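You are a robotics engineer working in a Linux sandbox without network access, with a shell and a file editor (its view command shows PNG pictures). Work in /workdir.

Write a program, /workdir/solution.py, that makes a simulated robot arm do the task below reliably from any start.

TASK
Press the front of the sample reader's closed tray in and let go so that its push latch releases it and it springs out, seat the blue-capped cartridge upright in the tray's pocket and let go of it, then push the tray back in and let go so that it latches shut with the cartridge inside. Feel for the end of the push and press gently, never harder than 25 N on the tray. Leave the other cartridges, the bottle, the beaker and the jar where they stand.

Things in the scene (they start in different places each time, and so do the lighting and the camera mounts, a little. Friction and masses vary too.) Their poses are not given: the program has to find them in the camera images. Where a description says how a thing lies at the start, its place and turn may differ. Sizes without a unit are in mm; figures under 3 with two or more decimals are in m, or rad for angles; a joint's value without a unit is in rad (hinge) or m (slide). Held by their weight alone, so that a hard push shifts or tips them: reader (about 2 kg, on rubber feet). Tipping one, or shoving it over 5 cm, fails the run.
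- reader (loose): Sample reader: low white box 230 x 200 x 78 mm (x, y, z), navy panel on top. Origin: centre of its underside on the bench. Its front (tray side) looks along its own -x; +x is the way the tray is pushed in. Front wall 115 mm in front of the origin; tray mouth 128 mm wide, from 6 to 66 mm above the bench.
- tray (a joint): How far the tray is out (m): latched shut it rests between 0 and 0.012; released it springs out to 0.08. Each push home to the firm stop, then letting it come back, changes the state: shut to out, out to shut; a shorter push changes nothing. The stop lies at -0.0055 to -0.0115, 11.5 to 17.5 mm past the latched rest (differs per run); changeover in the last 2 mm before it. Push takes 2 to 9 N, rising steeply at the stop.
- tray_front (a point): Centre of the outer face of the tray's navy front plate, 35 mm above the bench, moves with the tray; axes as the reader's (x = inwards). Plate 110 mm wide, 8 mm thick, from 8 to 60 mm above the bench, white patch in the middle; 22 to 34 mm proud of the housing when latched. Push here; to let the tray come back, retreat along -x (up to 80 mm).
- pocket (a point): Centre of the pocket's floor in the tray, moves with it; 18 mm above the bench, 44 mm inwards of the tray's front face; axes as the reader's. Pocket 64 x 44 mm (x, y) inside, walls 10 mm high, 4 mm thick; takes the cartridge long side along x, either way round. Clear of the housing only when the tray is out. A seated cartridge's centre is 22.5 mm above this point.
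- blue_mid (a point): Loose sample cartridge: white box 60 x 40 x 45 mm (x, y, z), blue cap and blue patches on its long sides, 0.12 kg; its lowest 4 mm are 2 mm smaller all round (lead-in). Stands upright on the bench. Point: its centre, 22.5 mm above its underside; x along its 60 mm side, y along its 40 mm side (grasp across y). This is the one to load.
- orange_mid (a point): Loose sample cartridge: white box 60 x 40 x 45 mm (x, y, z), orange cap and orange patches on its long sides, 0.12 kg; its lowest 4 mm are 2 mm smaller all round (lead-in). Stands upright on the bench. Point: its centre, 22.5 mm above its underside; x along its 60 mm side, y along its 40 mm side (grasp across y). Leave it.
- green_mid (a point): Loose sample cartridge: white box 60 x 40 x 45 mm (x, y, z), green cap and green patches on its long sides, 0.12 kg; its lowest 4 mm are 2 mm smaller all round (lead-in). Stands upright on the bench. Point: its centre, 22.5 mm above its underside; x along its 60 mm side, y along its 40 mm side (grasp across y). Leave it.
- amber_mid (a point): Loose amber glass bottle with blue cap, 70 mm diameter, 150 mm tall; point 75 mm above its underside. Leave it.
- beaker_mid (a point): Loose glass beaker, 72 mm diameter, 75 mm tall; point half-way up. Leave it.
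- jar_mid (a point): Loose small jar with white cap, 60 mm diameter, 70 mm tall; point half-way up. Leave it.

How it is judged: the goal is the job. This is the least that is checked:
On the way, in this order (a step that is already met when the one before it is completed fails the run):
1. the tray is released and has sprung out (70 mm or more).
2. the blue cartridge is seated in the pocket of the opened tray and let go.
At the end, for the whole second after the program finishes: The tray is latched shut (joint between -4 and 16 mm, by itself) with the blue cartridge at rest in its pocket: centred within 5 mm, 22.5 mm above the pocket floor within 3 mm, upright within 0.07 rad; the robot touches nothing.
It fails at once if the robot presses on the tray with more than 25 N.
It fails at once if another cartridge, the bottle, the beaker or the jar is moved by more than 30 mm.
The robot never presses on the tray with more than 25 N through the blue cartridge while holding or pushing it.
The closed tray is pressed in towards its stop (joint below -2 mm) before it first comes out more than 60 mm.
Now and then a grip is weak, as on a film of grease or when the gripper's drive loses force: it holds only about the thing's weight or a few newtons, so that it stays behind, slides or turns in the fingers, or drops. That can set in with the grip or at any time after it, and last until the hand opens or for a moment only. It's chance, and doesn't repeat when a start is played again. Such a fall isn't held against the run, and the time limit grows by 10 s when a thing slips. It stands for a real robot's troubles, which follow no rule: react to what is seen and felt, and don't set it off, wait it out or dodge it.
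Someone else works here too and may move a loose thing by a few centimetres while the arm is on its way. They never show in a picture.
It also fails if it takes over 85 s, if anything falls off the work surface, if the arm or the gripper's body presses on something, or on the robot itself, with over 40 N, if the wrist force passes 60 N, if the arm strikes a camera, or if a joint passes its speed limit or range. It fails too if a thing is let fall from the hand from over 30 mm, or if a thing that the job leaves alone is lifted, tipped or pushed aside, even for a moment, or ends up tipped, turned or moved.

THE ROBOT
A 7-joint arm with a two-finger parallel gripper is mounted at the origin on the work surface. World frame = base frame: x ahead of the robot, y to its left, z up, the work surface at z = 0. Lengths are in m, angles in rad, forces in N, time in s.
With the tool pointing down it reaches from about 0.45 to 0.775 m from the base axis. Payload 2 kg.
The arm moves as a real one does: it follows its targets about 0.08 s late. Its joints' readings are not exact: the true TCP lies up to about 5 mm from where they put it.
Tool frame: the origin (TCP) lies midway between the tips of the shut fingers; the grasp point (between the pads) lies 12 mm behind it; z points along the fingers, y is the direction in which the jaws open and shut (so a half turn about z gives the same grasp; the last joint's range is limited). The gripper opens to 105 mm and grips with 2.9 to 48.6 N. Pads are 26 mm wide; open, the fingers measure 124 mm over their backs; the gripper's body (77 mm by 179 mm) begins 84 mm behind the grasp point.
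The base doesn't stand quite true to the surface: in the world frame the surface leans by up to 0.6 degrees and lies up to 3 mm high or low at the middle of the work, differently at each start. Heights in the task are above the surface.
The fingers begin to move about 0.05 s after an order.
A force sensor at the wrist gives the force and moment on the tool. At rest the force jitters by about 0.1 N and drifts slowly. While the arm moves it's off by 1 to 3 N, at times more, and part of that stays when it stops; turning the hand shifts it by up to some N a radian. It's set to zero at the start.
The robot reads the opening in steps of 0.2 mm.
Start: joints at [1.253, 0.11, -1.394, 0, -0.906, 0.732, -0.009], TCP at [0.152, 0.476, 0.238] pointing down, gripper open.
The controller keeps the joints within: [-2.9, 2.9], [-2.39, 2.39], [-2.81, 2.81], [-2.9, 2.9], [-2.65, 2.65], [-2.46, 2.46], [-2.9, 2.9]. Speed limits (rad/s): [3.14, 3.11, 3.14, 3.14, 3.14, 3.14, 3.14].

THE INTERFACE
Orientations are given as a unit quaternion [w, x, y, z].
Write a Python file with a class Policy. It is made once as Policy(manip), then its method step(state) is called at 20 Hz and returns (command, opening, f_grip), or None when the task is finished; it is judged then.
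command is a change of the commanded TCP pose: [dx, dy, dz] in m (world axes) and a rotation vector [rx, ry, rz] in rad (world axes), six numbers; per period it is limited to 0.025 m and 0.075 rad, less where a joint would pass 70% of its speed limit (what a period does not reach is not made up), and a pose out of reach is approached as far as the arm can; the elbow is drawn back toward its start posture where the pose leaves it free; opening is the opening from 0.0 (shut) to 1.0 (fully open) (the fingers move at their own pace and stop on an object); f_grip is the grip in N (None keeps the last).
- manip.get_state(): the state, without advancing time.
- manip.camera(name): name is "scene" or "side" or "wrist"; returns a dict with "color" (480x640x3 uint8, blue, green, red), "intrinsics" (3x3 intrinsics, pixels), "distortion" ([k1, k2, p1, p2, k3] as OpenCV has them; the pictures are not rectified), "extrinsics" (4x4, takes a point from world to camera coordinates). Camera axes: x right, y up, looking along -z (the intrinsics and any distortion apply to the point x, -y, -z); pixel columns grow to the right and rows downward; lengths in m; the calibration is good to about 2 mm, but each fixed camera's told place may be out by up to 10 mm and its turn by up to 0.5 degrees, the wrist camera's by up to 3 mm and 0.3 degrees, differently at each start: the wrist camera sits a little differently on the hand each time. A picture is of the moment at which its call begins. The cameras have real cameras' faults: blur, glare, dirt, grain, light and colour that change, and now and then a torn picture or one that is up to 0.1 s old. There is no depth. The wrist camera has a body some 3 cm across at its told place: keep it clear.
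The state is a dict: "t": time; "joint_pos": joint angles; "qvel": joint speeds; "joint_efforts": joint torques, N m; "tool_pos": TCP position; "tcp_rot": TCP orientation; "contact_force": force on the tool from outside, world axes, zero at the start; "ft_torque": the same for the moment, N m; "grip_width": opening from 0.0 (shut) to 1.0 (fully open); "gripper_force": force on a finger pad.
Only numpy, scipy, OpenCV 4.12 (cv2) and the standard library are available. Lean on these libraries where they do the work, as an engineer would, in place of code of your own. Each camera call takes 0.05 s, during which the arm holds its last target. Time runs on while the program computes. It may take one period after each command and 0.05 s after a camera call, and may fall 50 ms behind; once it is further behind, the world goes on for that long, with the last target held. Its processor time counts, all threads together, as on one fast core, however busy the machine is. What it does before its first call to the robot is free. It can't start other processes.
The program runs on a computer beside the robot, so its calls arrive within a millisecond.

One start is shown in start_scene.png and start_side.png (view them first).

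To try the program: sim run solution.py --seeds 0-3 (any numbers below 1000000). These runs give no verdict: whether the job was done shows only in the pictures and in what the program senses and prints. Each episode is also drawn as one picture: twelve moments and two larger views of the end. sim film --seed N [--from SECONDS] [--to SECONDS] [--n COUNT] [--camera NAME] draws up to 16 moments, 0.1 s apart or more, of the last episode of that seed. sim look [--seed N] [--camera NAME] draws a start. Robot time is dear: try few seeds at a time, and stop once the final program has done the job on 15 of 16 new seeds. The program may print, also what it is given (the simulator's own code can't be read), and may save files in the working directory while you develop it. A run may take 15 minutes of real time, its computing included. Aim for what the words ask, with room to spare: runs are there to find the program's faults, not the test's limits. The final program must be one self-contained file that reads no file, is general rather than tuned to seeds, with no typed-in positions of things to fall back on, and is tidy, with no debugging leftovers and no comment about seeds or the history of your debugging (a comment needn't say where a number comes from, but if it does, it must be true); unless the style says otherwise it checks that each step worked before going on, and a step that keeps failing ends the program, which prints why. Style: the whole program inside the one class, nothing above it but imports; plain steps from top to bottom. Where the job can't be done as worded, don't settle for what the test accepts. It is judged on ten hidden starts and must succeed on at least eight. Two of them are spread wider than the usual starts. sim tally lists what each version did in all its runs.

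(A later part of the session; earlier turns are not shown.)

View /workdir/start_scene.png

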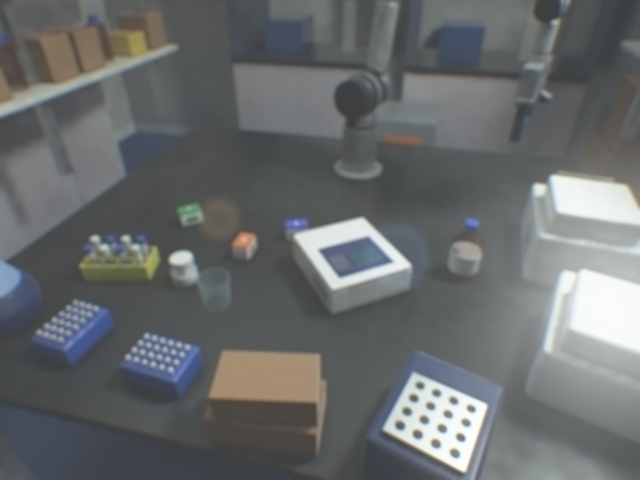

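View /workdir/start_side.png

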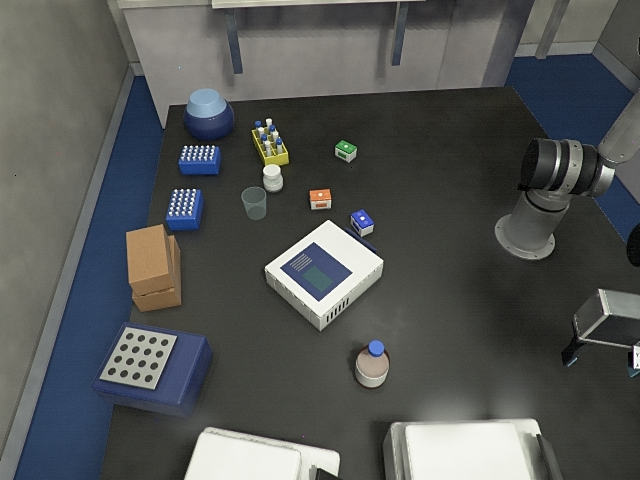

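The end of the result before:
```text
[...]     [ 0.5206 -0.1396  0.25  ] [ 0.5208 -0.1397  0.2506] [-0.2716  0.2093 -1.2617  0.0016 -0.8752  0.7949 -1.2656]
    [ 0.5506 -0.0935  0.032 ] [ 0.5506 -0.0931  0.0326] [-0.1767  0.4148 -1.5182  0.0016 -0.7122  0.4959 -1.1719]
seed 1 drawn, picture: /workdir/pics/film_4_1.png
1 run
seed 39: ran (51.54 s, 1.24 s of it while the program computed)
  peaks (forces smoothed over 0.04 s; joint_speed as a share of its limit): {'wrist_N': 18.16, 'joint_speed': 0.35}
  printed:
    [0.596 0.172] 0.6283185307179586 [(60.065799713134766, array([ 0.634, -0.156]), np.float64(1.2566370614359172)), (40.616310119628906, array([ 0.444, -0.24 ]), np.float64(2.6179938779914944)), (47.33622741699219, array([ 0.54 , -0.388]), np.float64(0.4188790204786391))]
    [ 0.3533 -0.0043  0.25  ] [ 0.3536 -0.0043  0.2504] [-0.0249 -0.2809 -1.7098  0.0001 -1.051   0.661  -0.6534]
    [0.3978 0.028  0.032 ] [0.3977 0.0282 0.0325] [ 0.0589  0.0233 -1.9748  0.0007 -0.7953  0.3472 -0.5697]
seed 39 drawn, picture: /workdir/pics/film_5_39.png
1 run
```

```bash
cd /workdir; cat > pl.py <<'E'
import pickle,glob,numpy as np,cv2
np.set_printoptions(precision=2,suppress=True,linewidth=200)
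rows=[]
for f in sorted(glob.glob('d/p2_*')):
    L,S=pickle.load(open(f,'rb'))
    P=[l for l in L if l[0] in('push','hold','back')]
    d=P[10][1]-P[0][1]; d/=np.linalg.norm(d); f0=P[0][2]['contact_force']
    for i,(t,tg,s) in enumerate(P):
        if t!='push' and i%2==0 or t=='push' and (i%4==0 or P[i+14][0]!='push'): print(t,'%.1f %.1f'%((tg-P[0][1])@d*1e3,(s['tool_pos']-P[0][1])@d*1e3),'%.1f'%(-(s['contact_force']-f0)@d),'%.1f'%(s['contact_force']-f0)[2],end=' | ')
    print()
    for t,tg,s in L:
        if t=='grip': print('%.1f %.1f'%(s['grip_width']*105,s['gripper_force']),end=' | ')
    print()
    for t,tg,s in L:
        if t=='down': print('%.1f %.1f'%(tg[2]*1e3,s['tool_pos'][2]*1e3),s['contact_force'],end=' | ')
    print()
    w=[cs[0]['color'] for t,n,s,cs in S if n=='wrist']
    cv2.imwrite('m%d.png'%len(rows),np.vstack([np.hstack(w[i:i+3]) for i in range(0,12,3)])); rows.append(0)
E
python3 pl.py
```

View /workdir/m0.png

View /workdir/m1.png

```text
push 0.0 -0.2 0.0 0.0 | push 2.0 -0.3 0.1 0.0 | push 4.0 0.8 -0.0 -0.2 | push 6.0 5.0 0.2 -0.0 | push 8.0 7.6 -0.0 -0.1 | push 10.0 9.7 0.1 -0.2 | push 12.0 11.6 0.0 -0.1 | push 14.0 13.5 -0.0 -0.2 | push 16.0 15.5 0.3 -0.4 | push 18.0 17.7 0.1 -0.3 | push 20.0 19.7 0.5 -0.4 | push 22.0 21.5 1.9 0.2 | push 24.0 22.1 5.9 2.3 | push 26.0 23.6 6.3 2.6 | push 28.0 25.5 6.5 3.0 | push 30.0 27.3 6.4 3.0 | push 32.0 29.2 6.5 2.3 | push 34.0 31.2 6.7 2.6 | push 36.0 33.2 6.4 2.4 | push 38.0 35.1 6.7 2.5 | push 40.0 37.2 6.2 2.0 | push 42.0 39.1 6.6 1.8 | push 44.0 39.9 10.4 3.7 | push 46.0 40.7 11.6 4.8 | push 48.0 42.8 11.3 4.3 | push 50.0 44.7 11.4 4.7 | push 52.0 46.5 11.5 4.9 | push 54.0 48.4 11.7 5.1 | push 56.0 50.4 11.6 5.0 | push 58.0 52.4 11.9 5.1 | push 60.0 54.4 11.9 4.9 | push 62.0 56.4 12.1 5.1 | push 64.0 58.4 12.1 5.0 | push 66.0 60.3 11.6 5.1 | push 68.0 62.3 11.8 5.0 | push 70.0 64.4 11.9 5.3 | push 72.0 66.3 11.6 5.0 | push 74.0 68.3 11.9 5.0 | push 76.0 70.3 11.8 5.0 | push 78.0 72.3 11.5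 5.1 | push 80.0 74.3 11.7 5.0 | push 82.0 76.2 11.3 5.3 | push 84.0 78.3 11.4 5.2 | push 86.0 80.2 11.7 5.2 | push 88.0 82.2 11.9 5.3 | push 90.0 84.2 11.7 5.0 | push 92.0 86.2 11.8 5.2 | push 94.0 88.2 12.0 4.9 | push 96.0 90.2 11.8 4.9 | push 98.0 92.2 11.9 5.0 | push 100.0 94.1 11.9 5.1 | push 102.0 96.1 11.9 4.7 | push 104.0 98.1 12.1 5.0 | push 106.0 100.1 11.5 4.7 | push 108.0 102.1 11.7 4.6 | push 110.0 104.1 11.9 5.1 | push 112.0 106.1 12.1 4.8 | push 114.0 108.1 11.8 5.1 | push 116.0 110.0 11.4 4.7 | push 118.0 112.0 11.7 5.1 | push 120.0 114.0 11.7 5.2 | push 122.0 116.0 11.7 5.2 | push 124.0 118.0 11.4 4.9 | push 126.0 120.0 11.5 4.9 | push 128.0 122.0 11.7 5.1 | push 130.0 124.0 11.7 5.1 | push 132.0 126.0 11.4 5.1 | push 134.0 127.9 11.3 5.1 | push 136.0 129.9 11.4 4.9 | push 138.0 131.9 11.5 5.0 | push 140.0 133.9 11.7 5.0 | push 142.0 135.9 11.6 4.9 | push 144.0 137.9 11.6 4.6 | push 146.0 139.9 11.6 5.2 | push 148.0 141.9 11.6 4.8 | push 150.0 143.8 11.3 4.8 | push 152.0 145.8 11.7 5.0 | push 153.0 146.8 11.5 4.5 | push 153.5 147.3 11.6 4.8 | push 154.0 147.8 11.6 4.8 | push 154.5 148.3 11.4 5.0 | push 155.0 148.8 11.4 5.1 | push 155.5 149.3 11.3 5.1 | push 156.0 149.8 11.4 5.1 | push 156.5 150.3 11.3 5.1 | push 157.0 150.8 11.4 4.8 | push 157.5 151.3 11.6 5.0 | push 158.0 151.8 11.6 4.9 | push 158.5 152.3 11.5 4.5 | push 159.0 152.8 11.4 4.8 | push 159.5 153.0 14.2 5.5 | hold 159.5 153.1 14.9 6.0 | hold 159.5 153.1 14.7 6.3 | hold 159.5 153.1 14.7 6.2 | back 159.4 153.1 14.6 6.3 | back 158.6 153.1 14.7 6.3 | back 157.0 153.1 14.7 6.3 | back 154.6 153.1 13.7 9.3 | back 151.6 153.0 11.6 7.9 | back 147.9 152.3 5.4 5.0 | back 143.6 149.8 4.9 4.5 | back 138.7 145.8 4.7 4.7 | back 133.3 141.1 4.7 5.5 | back 127.5 135.3 3.6 3.9 | back 121.1 127.5 3.7 2.6 | back 114.4 120.1 3.0 0.8 | back 107.3 112.7 2.9 -0.9 | back 99.9 105.3 2.4 -2.2 | back 92.2 97.9 2.2 -2.2 | back 84.3 90.3 2.1 -2.6 | back 76.2 82.5 1.4 -1.5 | back 68.0 74.5 1.1 -0.7 | back 59.6 66.3 0.8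 -0.7 | back 51.2 58.3 -0.1 -0.4 | back 42.8 49.7 -0.2 -0.1 | back 34.4 41.0 -0.2 -0.2 | back 26.0 32.4 -0.5 -0.4 | back 17.8 24.0 0.3 -0.1 | back 9.7 15.7 0.2 -0.2 | back 1.8 7.7 -0.3 0.1 | back -5.9 -0.2 0.3 -0.2 | back -13.3 -7.8 0.1 -0.3 | back -20.4 -15.1 -0.4 0.6 | back -27.1 -22.1 -0.1 0.2 | back -33.5 -28.7 0.0 -0.1 | back -39.3 -34.9 -0.4 -0.4 | back -44.7 -40.7 -0.3 -0.2 | back -49.6 -45.9 0.1 -0.5 | back -53.9 -50.6 -0.4 -0.1 | back -57.6 -54.7 -0.4 -0.1 | back -60.6 -58.2 -0.4 -0.2 | back -63.0 -61.1 -0.4 -0.2 | back -64.6 -63.2 0.2 -0.3 | back -65.4 -64.6 -0.2 0.1 | back -65.5 -65.1 -0.2 -0.1 | back -65.5 -65.2 -0.1 -0.2 | back -65.5 -65.2 -0.1 -0.2 | 
74.9 0.0 | 71.3 0.0 | 64.3 0.0 | 56.3 0.0 | 47.6 0.0 | 39.9 25.1 | 39.9 24.9 | 39.9 24.9 | 39.9 24.9 | 39.9 24.9 | 39.9 24.9 | 39.9 24.9 | 39.9 24.9 | 39.9 24.9 | 39.9 24.9 | 39.9 24.9 | 39.9 24.9 | 39.9 24.9 | 39.9 24.9 | 39.9 24.9 | 39.9 24.9 | 39.9 24.9 | 39.9 24.9 | 39.9 24.9 | 39.9 24.9 | 39.9 24.9 | 39.9 24.9 | 39.9 24.9 | 39.9 24.9 | 39.9 24.9 | 39.9 24.9 | 39.9 24.9 | 39.9 24.9 | 39.9 24.9 | 39.9 24.9 | 39.9 24.9 | 39.9 24.9 | 39.9 24.9 | 39.9 24.9 | 
59.5 59.1 [-0.46  0.17 -0.83] | 59.0 59.1 [-0.27  0.04 -0.81] | 58.5 59.1 [-0.37  0.26 -0.94] | 58.0 59.1 [-0.28  0.11 -0.97] | 57.5 59.1 [-0.14 -0.09 -0.9 ] | 57.0 59.1 [-0.28  0.01 -0.86] | 56.5 59.1 [-0.45  0.04 -0.95] | 56.0 59.0 [-0.05  0.   -0.87] | 55.5 58.7 [ 0.19  0.15 -0.77] | 55.0 58.3 [-0.15  0.18 -0.99] | 54.5 57.9 [-0.3   0.18 -1.12] | 54.0 57.7 [-0.1   0.08 -1.17] | 53.5 57.4 [ 0.13  0.09 -0.98] | 53.0 56.7 [-0.15  0.47 -0.82] | 52.5 55.7 [-0.22  0.23 -1.04] | 52.0 54.7 [-0.27  0.25 -1.02] | 51.5 53.8 [-0.08 -0.02 -0.96] | 51.0 53.0 [-0.26 -0.31 -1.37] | 50.5 52.2 [-0.09 -0.18 -1.23] | 50.0 51.6 [-0.42 -0.34 -1.56] | 49.5 51.0 [-0.31  0.   -1.24] | 49.0 50.4 [-0.02 -0.23 -1.31] | 48.5 49.9 [-0.34 -0.1  -1.01] | 48.0 49.4 [-0.25 -0.34 -1.02] | 47.5 48.9 [-0.47  0.1  -1.15] | 47.0 48.4 [-0.39  0.23 -0.9 ] | 46.5 47.8 [-0.35  0.28 -1.06] |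 46.0 47.3 [-0.18  0.14 -1.07] | 45.5 46.8 [-0.31  0.15 -1.17] | 45.0 46.3 [-0.04 -0.05 -0.8 ] | 44.5 45.8 [-0.04 -0.07 -1.11] | 44.0 45.3 [-0.02  0.15 -1.2 ] | 43.5 44.8 [-0.    0.04 -1.07] | 43.0 44.3 [-0.04 -0.03 -1.18] | 42.5 43.8 [ 0.02  0.01 -1.14] | 42.0 43.3 [ 0.12 -0.21 -1.22] | 41.5 42.8 [ 0.12 -0.13 -1.07] | 41.0 42.3 [ 0.02 -0.14 -1.1 ] | 40.5 41.8 [ 0.41 -0.14 -1.04] | 40.0 41.3 [ 0.09 -0.17 -0.95] | 39.5 40.8 [ 0.01 -0.33 -0.85] | 39.0 40.3 [-0.08 -0.06 -0.73] | 38.5 39.8 [-0.15 -0.05 -0.76] | 38.0 39.3 [-0.15 -0.11 -0.88] | 37.5 38.8 [-0.12 -0.13 -0.85] | 37.0 38.3 [-0.01 -0.03 -0.85] | 36.5 37.8 [-0.07 -0.16 -0.95] | 36.0 37.3 [-0.46  0.01 -1.15] | 35.5 36.8 [-0.    0.04 -1.34] | 35.0 36.3 [-0.13  0.06 -1.16] | 34.5 35.8 [-0.24  0.2  -1.04] | 34.0 35.3 [-0.06  0.23 -0.91] | 33.5 34.8 [-0.04  0.04 -1.16] | 33.0 34.3 [ 0.22 -0.21 -1.24] | 32.5 33.8 [ 0.09 -0.01 -1.26] | 32.0 33.3 [-0.08 -0.1  -1.44] | 31.5 32.8 [-0.21 -0.03 -1.6 ] | 31.0 32.3 [-0.03 -0.03 -1.57] | 30.5 31.8 [ 0.15 -0.21 -1.29] | 30.0 31.3 [ 0.09 -0.42 -1.21] | 29.5 30.8 [-0.06 -0.23 -1.19] | 29.0 30.3 [ 0.04 -0.36 -1.28] | 28.5 29.8 [ 0.15 -0.23 -1.08] | 28.0 29.3 [-0.17 -0.08 -1.08] | 27.5 28.8 [-0.27 -0.   -1.16] | 27.0 28.3 [-0.08 -0.01 -0.95] | 26.5 27.8 [-0.28 -0.16 -1.02] | 26.0 27.3 [-0.17  0.1  -0.92] | 25.5 26.8 [ 0.19  0.01 -1.18] | 25.0 26.3 [ 0.22  0.11 -0.84] | 24.5 25.8 [ 0.18 -0.13 -0.81] | 24.0 25.3 [ 0.07  0.08 -0.89] | 23.5 24.8 [-0.14 -0.04 -1.27] | 23.0 24.3 [ 0.1  -0.23 -1.23] | 22.5 23.8 [-0.02 -0.18 -1.05] | 22.0 23.3 [-0.21 -0.25 -1.21] | 21.5 22.8 [-0.11 -0.4  -1.2 ] | 21.0 22.3 [-0.14 -0.41 -1.11] | 20.5 21.8 [ 0.01 -0.3  -1.05] | 20.0 21.3 [-0.16 -0.31 -0.99] | 20.0 20.8 [-0.26  0.04 -1.05] | 20.0 20.5 [-0.2   0.06 -1.06] | 20.0 20.4 [-0.36 -0.01 -1.15] | 20.0 20.4 [-0.47 -0.   -1.06] | 20.0 20.4 [-0.32 -0.01 -1.11] | 20.0 20.4 [-0.54  0.02 -1.05] | 20.0 20.4 [-0.41  0.12 -1.06] | 20.0 20.4 [-0.41  0.05 -1.09] | 20.0 20.4 [-0.51  0.15 -1.16] | 20.0 20.4 [-0.2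  -0.13 -1.18] | 
push 0.0 -0.3 0.0 0.0 | push 2.0 0.4 -0.1 -0.1 | push 4.0 2.9 -0.1 -0.4 | push 6.0 5.5 0.1 -0.2 | push 8.0 7.6 -0.0 -0.5 | push 10.0 9.6 -0.1 -0.0 | push 12.0 11.6 0.2 -0.2 | push 14.0 13.6 0.1 -0.5 | push 16.0 15.6 -0.2 -0.1 | push 18.0 17.7 -0.3 -0.3 | push 20.0 19.6 0.2 -0.3 | push 22.0 21.4 -0.0 -0.4 | push 24.0 22.3 4.2 2.8 | push 26.0 23.5 6.5 4.7 | push 28.0 25.1 6.5 4.9 | push 30.0 26.8 6.2 5.2 | push 32.0 28.8 6.7 5.5 | push 34.0 30.7 7.0 5.7 | push 36.0 32.7 6.6 5.9 | push 38.0 34.7 6.6 6.2 | push 40.0 36.5 6.9 6.7 | push 42.0 37.3 10.6 9.5 | push 44.0 38.0 12.0 11.6 | push 46.0 40.1 12.2 11.2 | push 48.0 41.7 12.4 11.7 | push 50.0 43.4 12.3 11.7 | push 52.0 45.5 12.2 11.5 | push 54.0 47.5 12.1 12.2 | push 56.0 49.4 12.1 12.3 | push 58.0 51.5 12.5 12.4 | push 60.0 53.5 11.8 11.7 | push 62.0 55.5 12.1 11.8 | push 64.0 57.5 12.1 12.0 | push 66.0 59.4 12.5 12.3 | push 68.0 61.5 12.2 11.4 | push 70.0 63.4 12.3 12.3 | push 72.0 65.5 12.6 12.2 | push 74.0 67.4 12.5 12.3 | push 76.0 69.4 12.3 12.2 | push 78.0 71.4 12.4 12.1 | push 80.0 73.4 12.5 12.4 | push 82.0 75.5 12.4 12.0 | push 84.0 77.5 12.5 12.1 | push 86.0 79.5 12.4 12.2 | push 88.0 81.4 12.4 12.6 | push 90.0 83.4 12.3 12.3 | push 92.0 85.4 12.4 12.6 | push 94.0 87.4 12.7 12.7 | push 96.0 89.5 12.4 12.6 | push 98.0 91.5 12.3 12.5 | push 100.0 93.5 12.4 12.6 | push 102.0 95.5 12.4 12.8 | push 104.0 97.5 12.7 12.9 | push 106.0 99.4 12.4 12.8 | push 108.0 101.5 12.4 12.2 | push 110.0 103.5 12.1 12.3 | push 112.0 105.5 12.5 12.6 | push 114.0 107.5 12.7 12.7 | push 116.0 109.5 12.4 13.0 | push 118.0 111.5 12.7 12.9 | push 120.0 113.6 12.6 12.5 | push 122.0 115.5 12.4 12.2 | push 124.0 117.5 12.9 12.7 | push 126.0 119.5 12.5 12.7 | push 128.0 121.5 12.4 12.6 | push 130.0 123.5 12.6 12.7 | push 132.0 125.5 12.7 12.9 | push 134.0 127.7 12.0 11.5 | push 136.0 129.6 12.4 11.9 | push 138.0 131.6 12.3 11.9 | push 140.0 133.6 12.4 11.7 | push 142.0 135.6 12.2 12.2 | push 144.0 137.6 12.3 12.4 | push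 146.0 139.6 12.4 12.4 | push 148.0 141.6 12.3 12.2 | push 150.0 143.6 12.5 12.3 | push 152.0 145.6 12.5 12.6 | push 154.0 147.6 12.9 12.9 | push 156.0 149.7 12.4 12.4 | push 158.0 151.6 12.4 12.0 | push 160.0 153.6 12.5 12.6 | push 162.0 155.6 12.9 12.6 | push 164.0 157.6 12.7 13.0 | push 166.0 159.6 12.6 12.9 | push 168.0 161.6 12.6 12.6 | push 170.0 163.6 12.4 13.0 | push 172.0 165.7 11.9 12.1 | push 174.0 167.7 12.3 12.1 | push 176.0 169.7 12.4 12.1 | push 178.0 171.7 12.4 12.4 | push 180.0 173.7 12.0 12.4 | push 182.0 175.7 12.3 12.2 | push 184.0 177.7 12.5 12.3 | push 186.0 179.7 12.6 12.7 | push 188.0 181.7 12.4 12.5 | push 190.0 183.8 12.5 13.1 | push 192.0 185.7 12.0 11.5 | push 193.0 186.9 11.9 12.1 | push 193.5 187.3 12.2 12.2 | push 194.0 187.8 12.4 12.0 | push 194.5 188.3 12.2 12.2 | push 195.0 188.8 12.1 12.0 | push 195.5 189.3 12.3 11.7 | push 196.0 189.8 12.4 11.7 | push 196.5 190.3 12.2 11.6 | push 197.0 190.8 11.7 11.8 | push 197.5 191.3 12.2 12.3 | push 198.0 191.8 12.1 12.2 | push 198.5 192.3 12.5 12.2 | push 199.0 192.8 12.3 12.4 | push 199.5 193.3 12.2 12.2 | hold 199.5 193.8 12.2 12.0 | hold 199.5 194.3 12.1 12.1 | hold 199.5 194.3 12.0 12.2 | back 199.4 194.3 12.0 12.2 | back 198.7 194.3 12.1 12.1 | back 197.3 194.3 12.1 12.2 | back 195.3 194.1 8.0 7.2 | back 192.7 193.4 5.5 4.7 | back 189.5 191.7 5.1 1.7 | back 185.7 189.2 5.3 0.3 | back 181.4 186.3 4.9 -0.1 | back 176.6 182.8 4.6 -1.4 | back 171.4 178.2 4.2 -1.5 | back 165.7 172.9 4.0 -1.9 | back 159.7 167.3 3.4 -1.8 | back 153.2 160.7 3.0 -2.6 | back 146.5 152.4 3.5 -2.6 | back 139.4 145.2 2.7 -2.1 | back 132.0 138.0 1.3 -1.7 | back 124.5 130.6 1.1 -1.6 | back 116.6 123.1 0.9 -1.3 | back 108.6 115.3 0.4 -1.0 | back 100.5 107.4 0.4 -0.5 | back 92.2 99.4 -0.3 -0.1 | back 83.9 90.7 -0.2 -0.6 | back 75.5 82.0 -0.6 0.0 | back 67.0 73.4 -0.6 -0.1 | back 58.5 64.8 -0.2 0.2 | back 50.1 56.3 -0.5 -0.7 | back 41.8 47.9 -0.5 -0.8 | back 33.5 39.5 -0.5 0.2 | back 25.4 31.3 -0.5 -0.0 | back 17.4 23.2 -0.1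 -0.4 | back 9.5 15.2 -0.3 -0.9 | back 2.0 7.5 0.2 -0.2 | back -5.4 -0.0 -0.1 -0.6 | back -12.5 -7.3 0.7 -0.2 | back -19.2 -14.3 -0.3 0.2 | back -25.7 -21.0 -0.3 0.1 | back -31.7 -27.3 0.0 -0.1 | back -37.4 -33.3 0.1 -0.5 | back -42.6 -38.8 -0.6 -0.1 | back -47.4 -43.9 0.0 -0.4 | back -51.7 -48.5 -0.8 -0.7 | back -55.5 -52.7 0.0 -0.2 | back -58.7 -56.3 -0.1 -0.4 | back -61.3 -59.3 -0.4 0.0 | back -63.3 -61.7 -0.3 -0.1 | back -64.7 -63.6 -0.1 -0.1 | back -65.4 -64.8 -0.2 -0.1 | back -65.5 -65.3 -0.1 -0.3 | back -65.5 -65.3 -0.4 -0.2 | back -65.5 -65.4 -0.2 -0.3 | 
74.9 0.0 | 71.3 0.0 | 64.3 0.0 | 56.3 0.0 | 47.6 0.1 | 39.9 24.8 | 39.9 24.8 | 39.9 24.8 | 39.9 24.8 | 39.9 24.8 | 39.9 24.8 | 39.9 24.8 | 39.9 24.8 | 39.9 24.8 | 39.9 24.8 | 39.9 24.8 | 39.9 24.8 | 39.9 24.8 | 39.9 24.8 | 39.9 24.8 | 39.9 24.8 | 39.9 24.8 | 39.9 24.8 | 39.9 24.8 | 39.9 24.8 | 39.9 24.8 | 39.9 24.8 | 39.9 24.8 | 39.9 24.8 | 39.9 24.8 | 39.9 24.8 | 39.9 24.8 | 39.9 24.8 | 39.9 24.8 | 39.9 24.8 | 39.9 24.8 | 39.9 24.8 | 39.9 24.8 | 39.9 24.8 | 
59.5 59.2 [ 0.02 -0.06 -0.97] | 59.0 59.2 [-0.29 -0.03 -0.97] | 58.5 59.3 [-0.12  0.16 -0.93] | 58.0 59.3 [-0.26  0.07 -1.05] | 57.5 59.3 [-0.24 -0.11 -1.04] | 57.0 59.4 [-0.34  0.02 -0.85] | 56.5 59.4 [-0.6  -0.15 -1.15] | 56.0 59.5 [-0.61 -0.15 -1.29] | 55.5 59.2 [ 0.08 -0.03 -1.12] | 55.0 58.8 [-0.23 -0.11 -1.29] | 54.5 58.2 [-0.52 -0.19 -1.19] | 54.0 57.4 [-0.05 -0.38 -0.87] | 53.5 56.5 [ 0.42  0.05 -1.23] | 53.0 55.5 [ 0.25  0.49 -1.21] | 52.5 54.7 [ 0.01  0.26 -1.27] | 52.0 53.9 [-0.03  0.54 -1.31] | 51.5 53.2 [ 0.11  0.39 -1.03] | 51.0 52.6 [ 0.05  0.15 -1.12] | 50.5 52.0 [-0.07  0.25 -1.37] | 50.0 51.5 [ 0.08  0.46 -1.06] | 49.5 50.9 [ 0.38  0.46 -1.25] | 49.0 50.4 [ 0.3   0.43 -1.2 ] | 48.5 49.9 [ 0.27  0.36 -1.34] | 48.0 49.3 [-0.05  0.67 -1.29] | 47.5 48.8 [-0.08  0.3  -1.13] | 47.0 48.3 [ 0.07  0.18 -1.08] | 46.5 47.8 [ 0.25  0.49 -1.06] | 46.0 47.3 [ 0.32  0.52 -1.06] | 45.5 46.8 [ 0.03  0.23 -0.85] | 45.0 46.3 [ 0.15 -0.03 -1.  ] | 44.5 45.8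 [ 0.43 -0.13 -0.92] | 44.0 45.3 [ 0.4   0.25 -1.2 ] | 43.5 44.8 [ 0.4   0.05 -1.07] | 43.0 44.3 [ 0.25  0.18 -0.87] | 42.5 43.8 [ 0.05  0.19 -1.22] | 42.0 43.3 [ 0.19  0.16 -1.18] | 41.5 42.8 [ 0.   -0.22 -1.18] | 41.0 42.3 [-0.03  0.11 -1.1 ] | 40.5 41.8 [ 0.02  0.02 -0.92] | 40.0 41.3 [-0.04  0.13 -0.81] | 39.5 40.8 [-0.12  0.31 -0.91] | 39.0 40.3 [-0.16  0.29 -0.94] | 38.5 39.8 [-0.05  0.3  -1.01] | 38.0 39.3 [ 0.04  0.17 -1.22] | 37.5 38.8 [ 0.06  0.18 -1.24] | 37.0 38.3 [-0.22  0.18 -1.14] | 36.5 37.8 [-0.07  0.16 -1.32] | 36.0 37.3 [-0.09  0.07 -1.21] | 35.5 36.8 [-0.05 -0.1  -1.2 ] | 35.0 36.3 [-0.27 -0.1  -1.29] | 34.5 35.8 [-0.15  0.18 -1.39] | 34.0 35.3 [-0.02 -0.1  -1.24] | 33.5 34.8 [ 0.22  0.08 -1.28] | 33.0 34.3 [ 0.28  0.12 -1.29] | 32.5 33.8 [-0.2   0.05 -1.27] | 32.0 33.3 [-0.19  0.16 -1.29] | 31.5 32.8 [ 0.02  0.21 -1.31] | 31.0 32.3 [-0.21  0.23 -1.11] | 30.5 31.8 [-0.22  0.23 -1.17] | 30.0 31.3 [-0.25  0.28 -1.12] | 29.5 30.8 [-0.37  0.22 -0.76] | 29.0 30.3 [-0.03 -0.   -1.11] | 28.5 29.8 [-0.27 -0.29 -0.99] | 28.0 29.3 [-0.17 -0.24 -0.96] | 27.5 28.8 [-0.28 -0.07 -1.13] | 27.0 28.3 [-0.44  0.12 -0.96] | 26.5 27.8 [-0.28  0.21 -0.82] | 26.0 27.3 [-0.28  0.1  -0.89] | 25.5 26.8 [-0.58  0.06 -1.03] | 25.0 26.3 [-0.48  0.05 -1.24] | 24.5 25.8 [-0.26  0.21 -0.92] | 24.0 25.3 [ 0.11  0.37 -1.16] | 23.5 24.8 [-0.05  0.31 -1.03] | 23.0 24.3 [ 0.09  0.29 -0.99] | 22.5 23.8 [ 0.24  0.19 -1.41] | 22.0 23.3 [-0.24  0.26 -1.03] | 21.5 22.8 [-0.29  0.29 -0.99] | 21.0 22.3 [-0.39  0.55 -0.97] | 20.5 21.8 [-0.52  0.19 -1.18] | 20.0 21.3 [-0.3   0.45 -1.03] | 20.0 20.8 [-0.17  0.44 -1.27] | 20.0 20.5 [-0.11  0.26  0.04] | 20.0 20.5 [-0.37  0.14  0.74] | 20.0 20.5 [-0.29  0.09  0.79] | 20.0 20.5 [-0.34 -0.01  0.76] | 20.0 20.5 [-0.42  0.05  0.84] | 20.0 20.5 [-0.27  0.05  0.82] | 20.0 20.5 [-0.31  0.1   0.8 ] | 20.0 20.5 [-0.4   0.08  0.79] | 20.0 20.5 [-0.4   0.07  0.7 ] |
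```

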